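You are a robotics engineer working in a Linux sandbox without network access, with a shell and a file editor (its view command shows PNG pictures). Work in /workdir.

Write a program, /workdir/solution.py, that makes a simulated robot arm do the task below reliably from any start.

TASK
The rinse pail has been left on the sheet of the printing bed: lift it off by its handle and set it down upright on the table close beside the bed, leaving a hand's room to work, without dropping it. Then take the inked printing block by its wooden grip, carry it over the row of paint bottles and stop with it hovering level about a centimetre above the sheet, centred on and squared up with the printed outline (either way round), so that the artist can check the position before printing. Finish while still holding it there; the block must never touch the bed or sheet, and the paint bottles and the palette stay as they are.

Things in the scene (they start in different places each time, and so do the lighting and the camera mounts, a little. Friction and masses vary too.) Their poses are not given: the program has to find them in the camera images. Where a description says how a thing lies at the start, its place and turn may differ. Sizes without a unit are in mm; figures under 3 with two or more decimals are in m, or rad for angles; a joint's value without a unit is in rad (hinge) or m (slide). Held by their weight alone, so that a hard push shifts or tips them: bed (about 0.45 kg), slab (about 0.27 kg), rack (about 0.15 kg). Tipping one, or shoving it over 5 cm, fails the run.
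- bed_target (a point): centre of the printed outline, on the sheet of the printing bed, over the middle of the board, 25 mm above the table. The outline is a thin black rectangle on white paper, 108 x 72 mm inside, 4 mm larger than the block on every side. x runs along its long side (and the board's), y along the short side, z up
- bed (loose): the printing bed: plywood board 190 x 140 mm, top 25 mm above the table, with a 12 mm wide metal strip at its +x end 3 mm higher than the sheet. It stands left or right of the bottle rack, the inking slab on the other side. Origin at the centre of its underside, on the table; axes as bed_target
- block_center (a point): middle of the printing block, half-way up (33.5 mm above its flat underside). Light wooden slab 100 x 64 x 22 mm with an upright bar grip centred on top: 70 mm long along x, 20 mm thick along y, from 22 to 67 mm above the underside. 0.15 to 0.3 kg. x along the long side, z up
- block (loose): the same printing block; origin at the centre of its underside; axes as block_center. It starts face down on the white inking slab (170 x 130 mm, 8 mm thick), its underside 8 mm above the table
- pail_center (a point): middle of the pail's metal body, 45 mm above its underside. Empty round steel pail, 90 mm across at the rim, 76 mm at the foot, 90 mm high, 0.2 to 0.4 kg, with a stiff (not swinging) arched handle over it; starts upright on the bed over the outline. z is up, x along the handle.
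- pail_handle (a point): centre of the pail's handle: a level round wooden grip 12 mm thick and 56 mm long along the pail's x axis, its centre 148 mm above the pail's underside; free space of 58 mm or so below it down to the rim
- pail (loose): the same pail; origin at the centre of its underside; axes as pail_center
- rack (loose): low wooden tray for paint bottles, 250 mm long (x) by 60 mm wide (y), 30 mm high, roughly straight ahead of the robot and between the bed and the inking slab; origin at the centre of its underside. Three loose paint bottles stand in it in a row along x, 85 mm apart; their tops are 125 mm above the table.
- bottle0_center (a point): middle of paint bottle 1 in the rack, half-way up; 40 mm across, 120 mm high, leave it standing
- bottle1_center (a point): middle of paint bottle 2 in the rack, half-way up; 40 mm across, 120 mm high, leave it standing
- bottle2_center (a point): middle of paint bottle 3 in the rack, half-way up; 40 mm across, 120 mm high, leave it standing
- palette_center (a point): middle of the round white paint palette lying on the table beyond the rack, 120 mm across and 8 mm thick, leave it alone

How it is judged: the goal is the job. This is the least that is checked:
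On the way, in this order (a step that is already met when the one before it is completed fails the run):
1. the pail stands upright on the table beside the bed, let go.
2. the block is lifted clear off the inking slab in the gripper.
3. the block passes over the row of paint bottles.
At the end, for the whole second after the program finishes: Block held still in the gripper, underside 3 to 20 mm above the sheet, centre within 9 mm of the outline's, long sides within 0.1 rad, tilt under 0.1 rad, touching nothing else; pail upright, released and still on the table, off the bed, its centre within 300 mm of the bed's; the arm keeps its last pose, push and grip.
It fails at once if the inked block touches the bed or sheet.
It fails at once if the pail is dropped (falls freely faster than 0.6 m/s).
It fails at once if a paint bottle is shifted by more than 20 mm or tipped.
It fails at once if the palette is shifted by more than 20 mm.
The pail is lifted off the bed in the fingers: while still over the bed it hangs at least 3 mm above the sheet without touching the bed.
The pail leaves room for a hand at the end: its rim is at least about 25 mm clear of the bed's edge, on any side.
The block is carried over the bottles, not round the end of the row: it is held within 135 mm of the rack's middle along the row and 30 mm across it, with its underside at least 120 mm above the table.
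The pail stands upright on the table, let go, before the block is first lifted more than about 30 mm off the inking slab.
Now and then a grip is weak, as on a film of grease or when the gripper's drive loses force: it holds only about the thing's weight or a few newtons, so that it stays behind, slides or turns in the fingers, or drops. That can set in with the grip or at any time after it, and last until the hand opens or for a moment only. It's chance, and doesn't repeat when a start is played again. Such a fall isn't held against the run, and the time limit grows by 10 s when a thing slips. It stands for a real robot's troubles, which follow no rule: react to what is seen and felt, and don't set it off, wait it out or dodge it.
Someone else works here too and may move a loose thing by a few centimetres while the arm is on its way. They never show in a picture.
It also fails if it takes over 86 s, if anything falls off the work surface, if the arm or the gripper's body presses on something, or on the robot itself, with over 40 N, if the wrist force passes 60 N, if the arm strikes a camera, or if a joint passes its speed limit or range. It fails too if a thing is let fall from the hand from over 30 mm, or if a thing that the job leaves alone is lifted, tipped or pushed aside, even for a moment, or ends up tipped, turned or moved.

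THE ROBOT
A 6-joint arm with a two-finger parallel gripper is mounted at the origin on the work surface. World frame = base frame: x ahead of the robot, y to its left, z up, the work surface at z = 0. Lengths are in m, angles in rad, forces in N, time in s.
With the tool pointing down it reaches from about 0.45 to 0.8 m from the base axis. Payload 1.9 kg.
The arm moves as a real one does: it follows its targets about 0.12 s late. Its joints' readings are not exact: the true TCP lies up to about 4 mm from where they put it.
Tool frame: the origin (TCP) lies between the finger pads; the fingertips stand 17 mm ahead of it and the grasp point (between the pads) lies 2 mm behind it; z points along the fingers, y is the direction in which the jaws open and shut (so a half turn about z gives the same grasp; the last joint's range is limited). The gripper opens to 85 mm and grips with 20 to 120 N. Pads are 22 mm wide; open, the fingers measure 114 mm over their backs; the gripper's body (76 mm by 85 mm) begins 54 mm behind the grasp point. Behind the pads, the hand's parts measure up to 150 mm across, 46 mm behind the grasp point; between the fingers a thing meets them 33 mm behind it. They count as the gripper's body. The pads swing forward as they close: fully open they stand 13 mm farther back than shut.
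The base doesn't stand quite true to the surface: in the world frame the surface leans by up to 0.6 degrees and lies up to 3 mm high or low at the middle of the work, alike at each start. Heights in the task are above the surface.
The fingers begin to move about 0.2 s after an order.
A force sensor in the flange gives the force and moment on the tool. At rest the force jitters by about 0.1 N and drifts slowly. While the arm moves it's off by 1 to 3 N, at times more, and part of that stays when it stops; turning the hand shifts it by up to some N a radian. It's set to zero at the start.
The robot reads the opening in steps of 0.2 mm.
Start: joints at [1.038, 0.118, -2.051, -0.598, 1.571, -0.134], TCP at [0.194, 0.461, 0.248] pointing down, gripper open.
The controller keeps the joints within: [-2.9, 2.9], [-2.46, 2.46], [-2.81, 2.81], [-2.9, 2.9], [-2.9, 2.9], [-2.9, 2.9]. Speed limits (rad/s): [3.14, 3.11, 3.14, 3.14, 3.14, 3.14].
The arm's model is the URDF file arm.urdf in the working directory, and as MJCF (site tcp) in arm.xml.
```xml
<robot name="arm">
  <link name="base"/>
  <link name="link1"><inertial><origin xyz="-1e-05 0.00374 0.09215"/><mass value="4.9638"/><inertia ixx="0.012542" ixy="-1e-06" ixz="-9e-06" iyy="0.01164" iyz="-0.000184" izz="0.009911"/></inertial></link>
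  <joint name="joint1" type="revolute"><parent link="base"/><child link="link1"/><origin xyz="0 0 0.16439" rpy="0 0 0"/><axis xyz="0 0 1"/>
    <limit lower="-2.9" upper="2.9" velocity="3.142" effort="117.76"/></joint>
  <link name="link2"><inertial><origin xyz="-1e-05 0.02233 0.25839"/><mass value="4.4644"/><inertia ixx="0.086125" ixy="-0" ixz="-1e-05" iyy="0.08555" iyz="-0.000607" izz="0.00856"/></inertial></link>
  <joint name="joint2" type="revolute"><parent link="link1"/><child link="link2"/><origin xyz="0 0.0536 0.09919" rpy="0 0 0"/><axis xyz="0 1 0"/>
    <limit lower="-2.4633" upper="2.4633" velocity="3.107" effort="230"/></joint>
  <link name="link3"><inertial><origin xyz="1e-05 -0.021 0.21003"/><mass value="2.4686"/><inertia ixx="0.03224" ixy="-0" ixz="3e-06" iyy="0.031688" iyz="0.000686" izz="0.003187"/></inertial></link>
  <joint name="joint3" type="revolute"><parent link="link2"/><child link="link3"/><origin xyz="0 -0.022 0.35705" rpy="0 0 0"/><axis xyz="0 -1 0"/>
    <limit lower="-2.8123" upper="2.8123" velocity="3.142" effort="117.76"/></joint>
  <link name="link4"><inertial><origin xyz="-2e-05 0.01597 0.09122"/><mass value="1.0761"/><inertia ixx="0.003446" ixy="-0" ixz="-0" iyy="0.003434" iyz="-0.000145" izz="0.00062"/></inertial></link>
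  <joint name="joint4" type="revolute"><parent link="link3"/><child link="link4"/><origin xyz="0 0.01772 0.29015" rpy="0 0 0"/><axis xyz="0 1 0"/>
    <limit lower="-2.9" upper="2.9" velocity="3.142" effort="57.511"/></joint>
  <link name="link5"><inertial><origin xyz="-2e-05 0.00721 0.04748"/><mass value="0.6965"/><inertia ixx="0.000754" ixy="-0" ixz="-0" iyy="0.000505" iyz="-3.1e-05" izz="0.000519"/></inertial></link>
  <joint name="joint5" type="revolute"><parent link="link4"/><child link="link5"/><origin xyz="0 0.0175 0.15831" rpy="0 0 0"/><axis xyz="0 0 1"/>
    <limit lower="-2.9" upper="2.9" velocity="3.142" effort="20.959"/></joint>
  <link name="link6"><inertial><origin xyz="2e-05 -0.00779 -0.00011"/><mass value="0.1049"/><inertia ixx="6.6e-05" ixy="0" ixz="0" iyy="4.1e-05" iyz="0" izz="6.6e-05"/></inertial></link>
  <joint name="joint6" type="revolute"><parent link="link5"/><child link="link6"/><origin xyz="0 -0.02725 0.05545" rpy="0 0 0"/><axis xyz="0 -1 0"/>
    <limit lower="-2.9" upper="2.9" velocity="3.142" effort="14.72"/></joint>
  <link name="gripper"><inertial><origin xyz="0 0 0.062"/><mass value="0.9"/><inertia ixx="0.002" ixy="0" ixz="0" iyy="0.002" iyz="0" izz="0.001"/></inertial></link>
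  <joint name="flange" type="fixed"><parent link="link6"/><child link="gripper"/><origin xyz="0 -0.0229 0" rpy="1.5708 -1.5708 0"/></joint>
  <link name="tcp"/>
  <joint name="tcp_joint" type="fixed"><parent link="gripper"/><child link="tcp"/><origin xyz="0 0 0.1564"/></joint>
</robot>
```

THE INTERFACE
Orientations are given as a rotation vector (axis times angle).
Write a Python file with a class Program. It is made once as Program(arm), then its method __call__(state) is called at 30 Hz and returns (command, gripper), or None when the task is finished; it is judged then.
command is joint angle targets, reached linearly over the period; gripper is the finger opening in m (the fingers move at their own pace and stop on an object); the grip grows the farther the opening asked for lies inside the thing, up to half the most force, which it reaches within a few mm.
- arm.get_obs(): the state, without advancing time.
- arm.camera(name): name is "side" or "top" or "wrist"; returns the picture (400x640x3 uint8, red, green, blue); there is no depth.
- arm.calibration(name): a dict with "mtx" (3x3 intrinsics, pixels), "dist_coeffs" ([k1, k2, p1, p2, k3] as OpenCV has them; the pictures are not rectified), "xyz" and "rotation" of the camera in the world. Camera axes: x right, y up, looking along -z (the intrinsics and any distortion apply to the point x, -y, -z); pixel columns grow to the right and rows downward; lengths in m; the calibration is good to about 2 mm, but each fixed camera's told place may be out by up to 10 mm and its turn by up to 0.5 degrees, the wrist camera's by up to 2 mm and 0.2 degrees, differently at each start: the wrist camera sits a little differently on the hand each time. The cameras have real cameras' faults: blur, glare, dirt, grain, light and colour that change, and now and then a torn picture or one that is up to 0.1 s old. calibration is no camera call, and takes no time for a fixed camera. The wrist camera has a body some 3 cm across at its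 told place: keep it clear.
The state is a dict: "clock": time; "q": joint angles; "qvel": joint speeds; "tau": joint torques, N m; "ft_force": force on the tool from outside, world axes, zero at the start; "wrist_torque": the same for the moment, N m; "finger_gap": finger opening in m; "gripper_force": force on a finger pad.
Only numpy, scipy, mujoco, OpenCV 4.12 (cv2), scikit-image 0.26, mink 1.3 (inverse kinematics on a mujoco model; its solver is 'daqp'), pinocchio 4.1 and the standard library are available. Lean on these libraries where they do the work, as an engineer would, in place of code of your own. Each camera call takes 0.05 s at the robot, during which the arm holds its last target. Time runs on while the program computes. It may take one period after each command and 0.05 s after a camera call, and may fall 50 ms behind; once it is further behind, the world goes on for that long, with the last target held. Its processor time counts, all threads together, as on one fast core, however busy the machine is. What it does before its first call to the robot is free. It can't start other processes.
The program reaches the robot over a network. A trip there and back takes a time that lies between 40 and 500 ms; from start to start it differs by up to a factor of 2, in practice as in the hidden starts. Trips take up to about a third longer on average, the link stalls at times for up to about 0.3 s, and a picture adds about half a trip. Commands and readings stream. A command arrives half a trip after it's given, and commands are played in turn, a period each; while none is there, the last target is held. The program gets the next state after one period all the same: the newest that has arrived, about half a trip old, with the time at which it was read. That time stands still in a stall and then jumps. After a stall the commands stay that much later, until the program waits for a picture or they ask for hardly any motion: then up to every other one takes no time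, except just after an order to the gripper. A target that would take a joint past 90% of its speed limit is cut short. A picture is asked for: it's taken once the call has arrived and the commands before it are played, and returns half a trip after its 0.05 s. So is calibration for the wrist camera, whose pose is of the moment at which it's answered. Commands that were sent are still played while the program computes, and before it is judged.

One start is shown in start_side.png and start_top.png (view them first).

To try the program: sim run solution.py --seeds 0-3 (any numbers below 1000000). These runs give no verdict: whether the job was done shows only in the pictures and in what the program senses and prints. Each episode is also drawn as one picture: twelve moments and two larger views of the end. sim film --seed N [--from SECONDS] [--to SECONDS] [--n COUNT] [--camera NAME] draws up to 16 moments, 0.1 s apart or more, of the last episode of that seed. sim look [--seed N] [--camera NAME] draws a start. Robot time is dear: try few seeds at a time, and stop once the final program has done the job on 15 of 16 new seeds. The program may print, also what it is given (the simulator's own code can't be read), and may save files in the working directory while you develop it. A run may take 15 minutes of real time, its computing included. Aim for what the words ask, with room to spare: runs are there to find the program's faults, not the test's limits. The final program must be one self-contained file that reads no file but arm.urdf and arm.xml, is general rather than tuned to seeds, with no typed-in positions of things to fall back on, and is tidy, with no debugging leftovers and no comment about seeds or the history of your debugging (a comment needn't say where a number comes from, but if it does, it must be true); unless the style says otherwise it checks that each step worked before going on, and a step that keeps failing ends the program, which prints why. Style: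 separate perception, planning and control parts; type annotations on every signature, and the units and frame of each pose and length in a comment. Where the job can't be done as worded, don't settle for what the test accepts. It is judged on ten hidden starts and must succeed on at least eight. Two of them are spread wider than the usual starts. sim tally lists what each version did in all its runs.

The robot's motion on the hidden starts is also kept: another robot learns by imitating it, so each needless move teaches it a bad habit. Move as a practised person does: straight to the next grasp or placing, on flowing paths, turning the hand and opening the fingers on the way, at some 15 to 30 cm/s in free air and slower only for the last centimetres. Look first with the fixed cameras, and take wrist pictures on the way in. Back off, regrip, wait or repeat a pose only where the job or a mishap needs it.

View /workdir/start_side.png

View /workdir/start_top.png

```bash
cd /workdir; ls -la; cat arm.xml; sim --help; nproc; python -V
```

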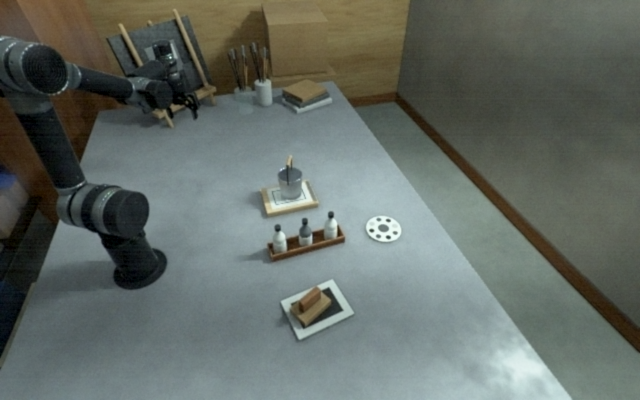

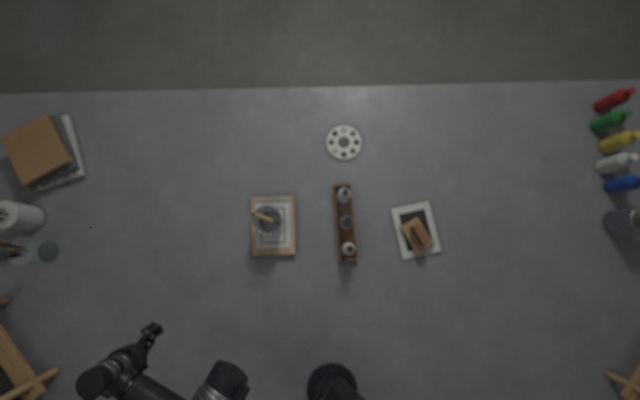

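```text
total 580
drwxr-xr-x  3 agent agent   4096 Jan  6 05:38 .
drwxr-xr-x 23 root  root    4096 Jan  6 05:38 ..
-rw-r--r--  1 agent agent   3038 Jan  1  1970 arm.urdf
-rw-r--r--  1 agent agent   2075 Jan  1  1970 arm.xml
drwxr-xr-x  2 agent agent   4096 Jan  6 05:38 pics
-rw-r--r--  1 agent agent 308584 Jan  1  1970 start_side.png
-rw-r--r--  1 agent agent 259225 Jan  1  1970 start_top.png
<mujoco model="arm">
  <compiler angle="radian" eulerseq="XYZ"/>
  <worldbody>
    <body name="link1" pos="0 0 0.16439" euler="0 0 0">
      <joint name="joint1" axis="0 0 1" range="-2.9 2.9" armature="2.7"/>
      <inertial pos="-1e-05 0.00374 0.09215" mass="4.9638" fullinertia="0.012542 0.01164 0.009911 -1e-06 -9e-06 -0.000184"/>
      <body name="link2" pos="0 0.0536 0.09919" euler="0 0 0">
        <joint name="joint2" axis="0 1 0" range="-2.4633 2.4633" armature="7.08"/>
        <inertial pos="-1e-05 0.02233 0.25839" mass="4.4644" fullinertia="0.086125 0.08555 0.00856 -0 -1e-05 -0.000607"/>
        <body name="link3" pos="0 -0.022 0.35705" euler="0 0 0">
          <joint name="joint3" axis="0 -1 0" range="-2.8123 2.8123" armature="2.45"/>
          <inertial pos="1e-05 -0.021 0.21003" mass="2.4686" fullinertia="0.03224 0.031688 0.003187 -0 3e-06 0.000686"/>
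          <body name="link4" pos="0 0.01772 0.29015" euler="0 0 0">
            <joint name="joint4" axis="0 1 0" range="-2.9 2.9" armature="0.511"/>
            <inertial pos="-2e-05 0.01597 0.09122" mass="1.0761" fullinertia="0.003446 0.003434 0.00062 -0 -0 -0.000145"/>
            <body name="link5" pos="0 0.0175 0.15831" euler="0 0 0">
              <joint name="joint5" axis="0 0 1" range="-2.9 2.9" armature="0.273"/>
              <inertial pos="-2e-05 0.00721 0.04748" mass="0.6965" fullinertia="0.000754 0.000505 0.000519 -0 -0 -3.1e-05"/>
              <body name="link6" pos="0 -0.02725 0.05545" euler="0 0 0">
                <joint name="joint6" axis="0 -1 0" range="-2.9 2.9" armature="0.228"/>
                <inertial pos="2e-05 -0.00779 -0.00011" mass="0.1049" fullinertia="6.6e-05 4.1e-05 6.6e-05 0 0 0"/>
                <body name="gripper" pos="0 -0.0229 0" euler="1.5708 -1.5708 0">
                  <inertial pos="0 0 0.062" mass="0.9" diaginertia="0.002 0.002 0.001"/>
                  <site name="tcp" pos="0 0 0.1564"/>
                </body>
              </body>
            </body>
          </body>
        </body>
      </body>
    </body>
  </worldbody>
</mujoco>usage: sim [-h] {run,look,film,tally} ...

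positional arguments:
  {run,look,film,tally}

options:
  -h, --help            show this help message and exit
4
Python 3.13.15
```

```bash
cd /workdir; for c in run look film tally; do sim $c --help; done; ls pics; python -c "import matplotlib" ; pip list 2>/dev/null
```

```text
usage: sim run [-h] [--seeds SEEDS] [--film] program

positional arguments:
  program

options:
  -h, --help     show this help message and exit
  --seeds SEEDS
  --film
usage: sim look [-h] [--seed SEED] [--camera CAMERA]

options:
  -h, --help       show this help message and exit
  --seed SEED
  --camera CAMERA
usage: sim film [-h] [--seed SEED] [--from START] [--to STOP] [--n N]
                [--camera CAMERA]

options:
  -h, --help       show this help message and exit
  --seed SEED
  --from START
  --to STOP
  --n N
  --camera CAMERA
usage: sim tally [-h] [program]

positional arguments:
  program

options:
  -h, --help  show this help message and exit
Traceback (most recent call last):
  File "<string>", line 1, in <module>
    import matplotlib
ModuleNotFoundError: No module named 'matplotlib'
```

```bash
cd /workdir; for s in 0 1 2; do sim look --seed $s; done; sim look --seed 0 --camera wrist; ls pics
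```

```text
picture: /workdir/pics/look_1.png
picture: /workdir/pics/look_2.png
picture: /workdir/pics/look_3.png
picture: /workdir/pics/look_4.png
look_1.png
look_2.png
look_3.png
look_4.png
```

View /workdir/pics/look_1.png

View /workdir/pics/look_2.png

View /workdir/pics/look_4.png

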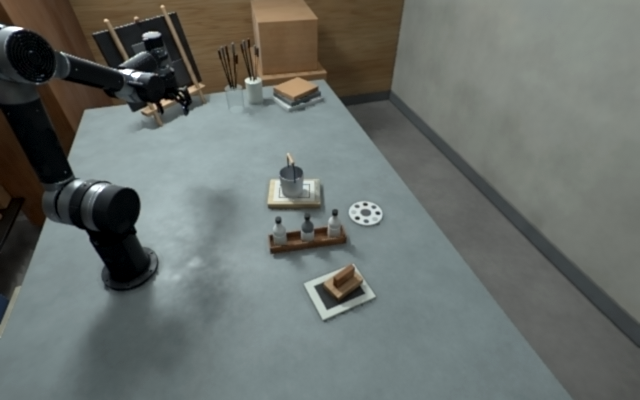

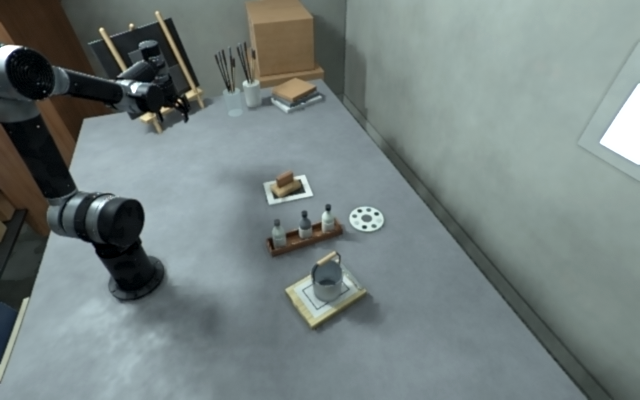

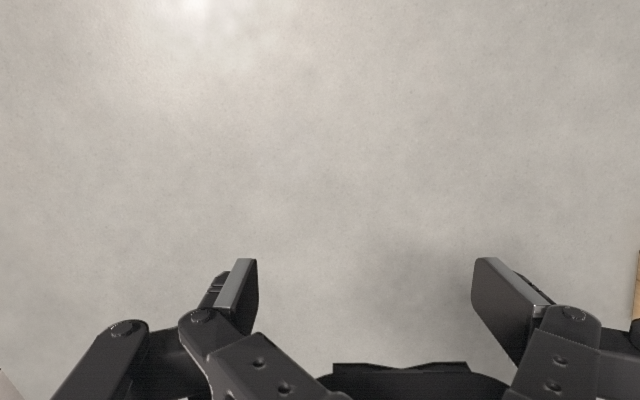

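```bash
cd /workdir; mkdir -p dev data; cat > dev/probe.py <<'E'
import numpy as np, pickle, time, os, glob
class Program:
    def __init__(s, arm):
        s.arm=arm; s.n=0
    def __call__(s, st):
        a=s.arm
        d={'st':st}
        for c in ('top','side','wrist'):
            t=a.get_obs()['clock']
            d[c]=(a.camera(c), a.calibration(c))
            print(c, t, a.get_obs()['clock'], d[c][1])
        d['top2']=a.camera('top'); d['side2']=a.camera('side')
        print(st)
        pickle.dump(d, open('/workdir/data/start_%d.pkl'%time.time_ns(),'wb'))
        return None
E
time sim run dev/probe.py --seeds 0-1; ls data
```

```text
seed 0: ran (2.13 s)
  peaks (forces smoothed over 0.04 s; joint_speed as a share of its limit): {'wrist_N': 0.01, 'joint_speed': 0.0}
  printed:
    top 0.0 0.1167 {'mtx': array([[381.59444444,   0.        , 319.5       ],
           [  0.        , 381.59444444, 199.5       ],
           [  0.        ,   0.        ,   1.        ]]), 'dist_coeffs': array([0., 0., 0., 0., 0.]), 'xyz': array([0.41063753, 0.01048422, 1.2466318 ]), 'rotation': array([ 0.12847335, -0.13817066, -1.57638279])}
    side 0.1167 0.2667 {'mtx': array([[355.13333333,   0.        , 319.5       ],
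           [  0.        , 355.13333333, 199.5       ],
           [  0.        ,   0.        ,   1.        ]]), 'dist_coeffs': array([-0.05,  0.06,  0.  ,  0.  ,  0.  ]), 'xyz': array([ 0.33506692, -0.79429227,  0.88334486]), 'rotation': array([ 0.82390283, -0.13967114, -0.28851448])}
    wrist 0.2667 0.4833 {'mtx': array([[360.63333333,   0.        , 319.5       ],
           [  0.        , 364.64444444, 199.5       ],
           [  0.        ,   0.        ,   1.        ]]), 'dist_coeffs': array([-0.07659,  0.06   ,  0.     ,  0.     ,  0.     ]), 'xyz': array([0.20489374, 0.52904099, 0.37384635]), 'rotation': array([-0.26292192,  0.05282405, -0.39499966])}
    {'clock': 0.0, 'q': array([ 1.03798722,  0.11820349, -2.05136947, -0.5975583 ,  1.57079778,
           -0.13401584]), 'qvel': array([ 0.00126282, -0.00072832, -0.00265246, -0.00138097, -0.00220044,
            0.00010947]), 'tau': array([ 2.02153151e-01, -2.51985890e+01,  1.83995524e+01, -4.45447141e+00,
           -2.50005706e-03,  2.31679840e-02]), 'ft_force': array([0., 0., 0.]), 'wrist_torque': array([-3.70279609e-05, -5.20995240e-04,  3.15155439e-04]), 'gripper_force': 0.0, 'finger_gap': 0.08537399999999999}
seed 1: ran (2.05 s)
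  peaks (forces smoothed over 0.04 s; joint_speed as a share of its limit): {'wrist_N': 0.01, 'joint_speed': 0.0}
  printed:
    top 0.0 0.1167 {'mtx': array([[381.59444444,   0.        , 319.5       ],
           [  0.        , 381.59444444, 199.5       ],
           [  0.        ,   0.        ,   1.        ]]), 'dist_coeffs': array([0., 0., 0., 0., 0.]), 'xyz': array([0.38716351, 0.02232017, 1.26495367]), 'rotation': array([ 0.13987917, -0.13970554, -1.5864708 ])}
    side 0.1167 0.25 {'mtx': array([[355.13333333,   0.        , 319.5       ],
           [  0.        , 355.13333333, 199.5       ],
           [  0.        ,   0.        ,   1.        ]]), 'dist_coeffs': array([-0.05,  0.06,  0.  ,  0.  ,  0.  ]), 'xyz': array([ 0.33427262, -0.77997786,  0.8992582 ]), 'rotation': array([ 0.81253954, -0.12517232, -0.32271286])}
    wrist 0.25 0.45 {'mtx': array([[360.63333333,   0.        , 319.5       ],
           [  0.        , 364.64444444, 199.5       ],
           [  0.        ,   0.        ,   1.        ]]), 'dist_coeffs': array([-0.07659,  0.06   ,  0.     ,  0.     ,  0.     ]), 'xyz': array([0.20489472, 0.52904045, 0.3738446 ]), 'rotation': array([-0.26292182,  0.05282408, -0.39499984])}
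    {'clock': 0.0, 'q': array([ 1.03799448,  0.11821014, -2.05137959, -0.59756552,  1.57079983,
           -0.13399666]), 'qvel': array([-0.00038516,  0.00043339, -0.00230097, -0.00048833,  0.00238535,
            0.00218883]), 'tau': array([  0.2146917 , -25.27440953,  18.42816973,  -4.44588465,
             0.06139359,   0.05388399]), 'ft_force': array([0., 0., 0.]), 'wrist_torque': array([0.00603863, 0.00402552, 0.00227542]), 'gripper_force': 0.0, 'finger_gap': 0.08537399999999999}
2 run
start_1799213976039718332.pkl
start_1799213976055760833.pkl

real	0m2.744s
user	0m0.020s
sys	0m0.004s
```

```bash
cd /workdir; sed -i 's/^ *print.*$//' dev/probe.py; rm data/*; for s in $(seq 0 15); do sim run dev/probe.py --seeds $s >/dev/null; mv data/start_*.pkl data/s$s.pkl; done
cat > dev/m.py <<'E'
import numpy as np, pickle, cv2, mujoco
from scipy.spatial.transform import Rotation as R
m=mujoco.MjModel.from_xml_path('arm.xml'); d=mujoco.MjData(m)
D=[pickle.load(open(f'data/s{i}.pkl','rb')) for i in range(16)]
for x in D[:3]:
    d.qpos[:]=x['st']['q']; mujoco.mj_kinematics(m,d)
    p=d.site_xpos[0]; Rt=d.site_xmat[0].reshape(3,3)
    c=x['wrist'][1]
    print(p,Rt); print(Rt.T@(c['xyz']-p), Rt.T@R.from_rotvec(c['rotation']).as_matrix())
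for x in D: print(x['top'][1]['xyz'],x['side'][1]['xyz'])
for cam,box in (('top',(210,90,480,300)),('side',(220,140,450,350))):
    T=[cv2.resize(x[cam][0][box[1]:box[3],box[0]:box[2],::-1],None,fx=1.8,fy=1.8,interpolation=cv2.INTER_CUBIC) for x in D]
    cv2.imwrite(f'pics/m_{cam}.png',np.vstack([np.hstack(T[i*4:i*4+4]) for i in range(4)]))
E
python dev/m.py
```

View /workdir/pics/m_top.png

View /workdir/pics/m_side.png

```text
[0.19402455 0.46057308 0.24779033] [[ 3.88309591e-01  9.21528769e-01 -6.23496977e-04]
 [ 9.21528190e-01 -3.88310055e-01 -1.04728647e-03]
 [-1.20721475e-03 -1.67898661e-04 -9.99999257e-01]]
[ 0.06716354 -0.01659167 -0.12613441] [[ 1.44589132e-03  9.65034901e-01  2.62117434e-01]
 [ 9.99998916e-01 -1.32252362e-03 -6.47069914e-04]
 [-2.77788554e-04  2.62118085e-01 -9.65035767e-01]]
[0.19401964 0.46057267 0.247784  ] [[ 3.88320583e-01  9.21524133e-01 -6.30102962e-04]
 [ 9.21523546e-01 -3.88321057e-01 -1.05447172e-03]
 [-1.21640338e-03 -1.71181643e-04 -9.99999246e-01]]
[ 0.06716434 -0.01658741 -0.12613955] [[ 1.45764344e-03  9.65037317e-01  2.62108472e-01]
 [ 9.99998898e-01 -1.33301014e-03 -6.53307013e-04]
 [-2.81072396e-04  2.62109136e-01 -9.65038197e-01]]
[0.19401674 0.46057406 0.24778459] [[ 3.88316946e-01  9.21525670e-01 -6.24374083e-04]
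 [ 9.21525074e-01 -3.88317414e-01 -1.06031940e-03]
 [-1.21956687e-03 -1.63636382e-04 -9.99999243e-01]]
[ 0.06716669 -0.01658351 -0.12613625] [[ 1.45387818e-03  9.65038125e-01  2.62105520e-01]
 [ 9.99998906e-01 -1.33133798e-03 -6.45101586e-04]
 [-2.73596593e-04  2.62106171e-01 -9.65039005e-01]]
[0.41063753 0.01048422 1.2466318 ] [ 0.33506692 -0.79429227  0.88334486]
[0.38716351 0.02232017 1.26495367] [ 0.33427262 -0.77997786  0.8992582 ]
[0.40185537 0.03692627 1.27635021] [ 0.33226923 -0.77434935  0.92213095]
[0.41548602 0.02116838 1.27435396] [ 0.31450646 -0.76659384  0.88567152]
[0.39053651 0.00940958 1.26435021] [ 0.34927863 -0.80956711  0.91391974]
[0.40108732 0.0322169  1.25419828] [ 0.31435514 -0.78289884  0.90533207]
[0.42615459 0.00728482 1.25967602] [ 0.33349412 -0.78842536  0.89997823]
[0.38536915 0.01128765 1.24877824] [ 0.31621582 -0.7956215   0.90538137]
[0.42046942 0.02755979 1.26489963] [ 0.34714842 -0.7939879   0.92569977]
[0.40298414 0.02289399 1.27107637] [ 0.34728397 -0.77639417  0.90470318]
[0.42724347 0.01113324 1.2745898 ] [ 0.34931555 -0.77037416  0.92359689]
[0.39482657 0.01315497 1.27658483] [ 0.34289592 -0.79657264  0.93032252]
[0.40655821 0.03024172 1.25703944] [ 0.31650688 -0.77432931  0.91955077]
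[0.42506294 0.01958063 1.27415427] [ 0.32267005 -0.78871351  0.91812796]
[0.42070423 0.02443208 1.26407987] [ 0.32561671 -0.79717356  0.90182479]
[0.39968803 0.02480809 1.2726812 ] [ 0.32934447 -0.78036066  0.91428584]
```

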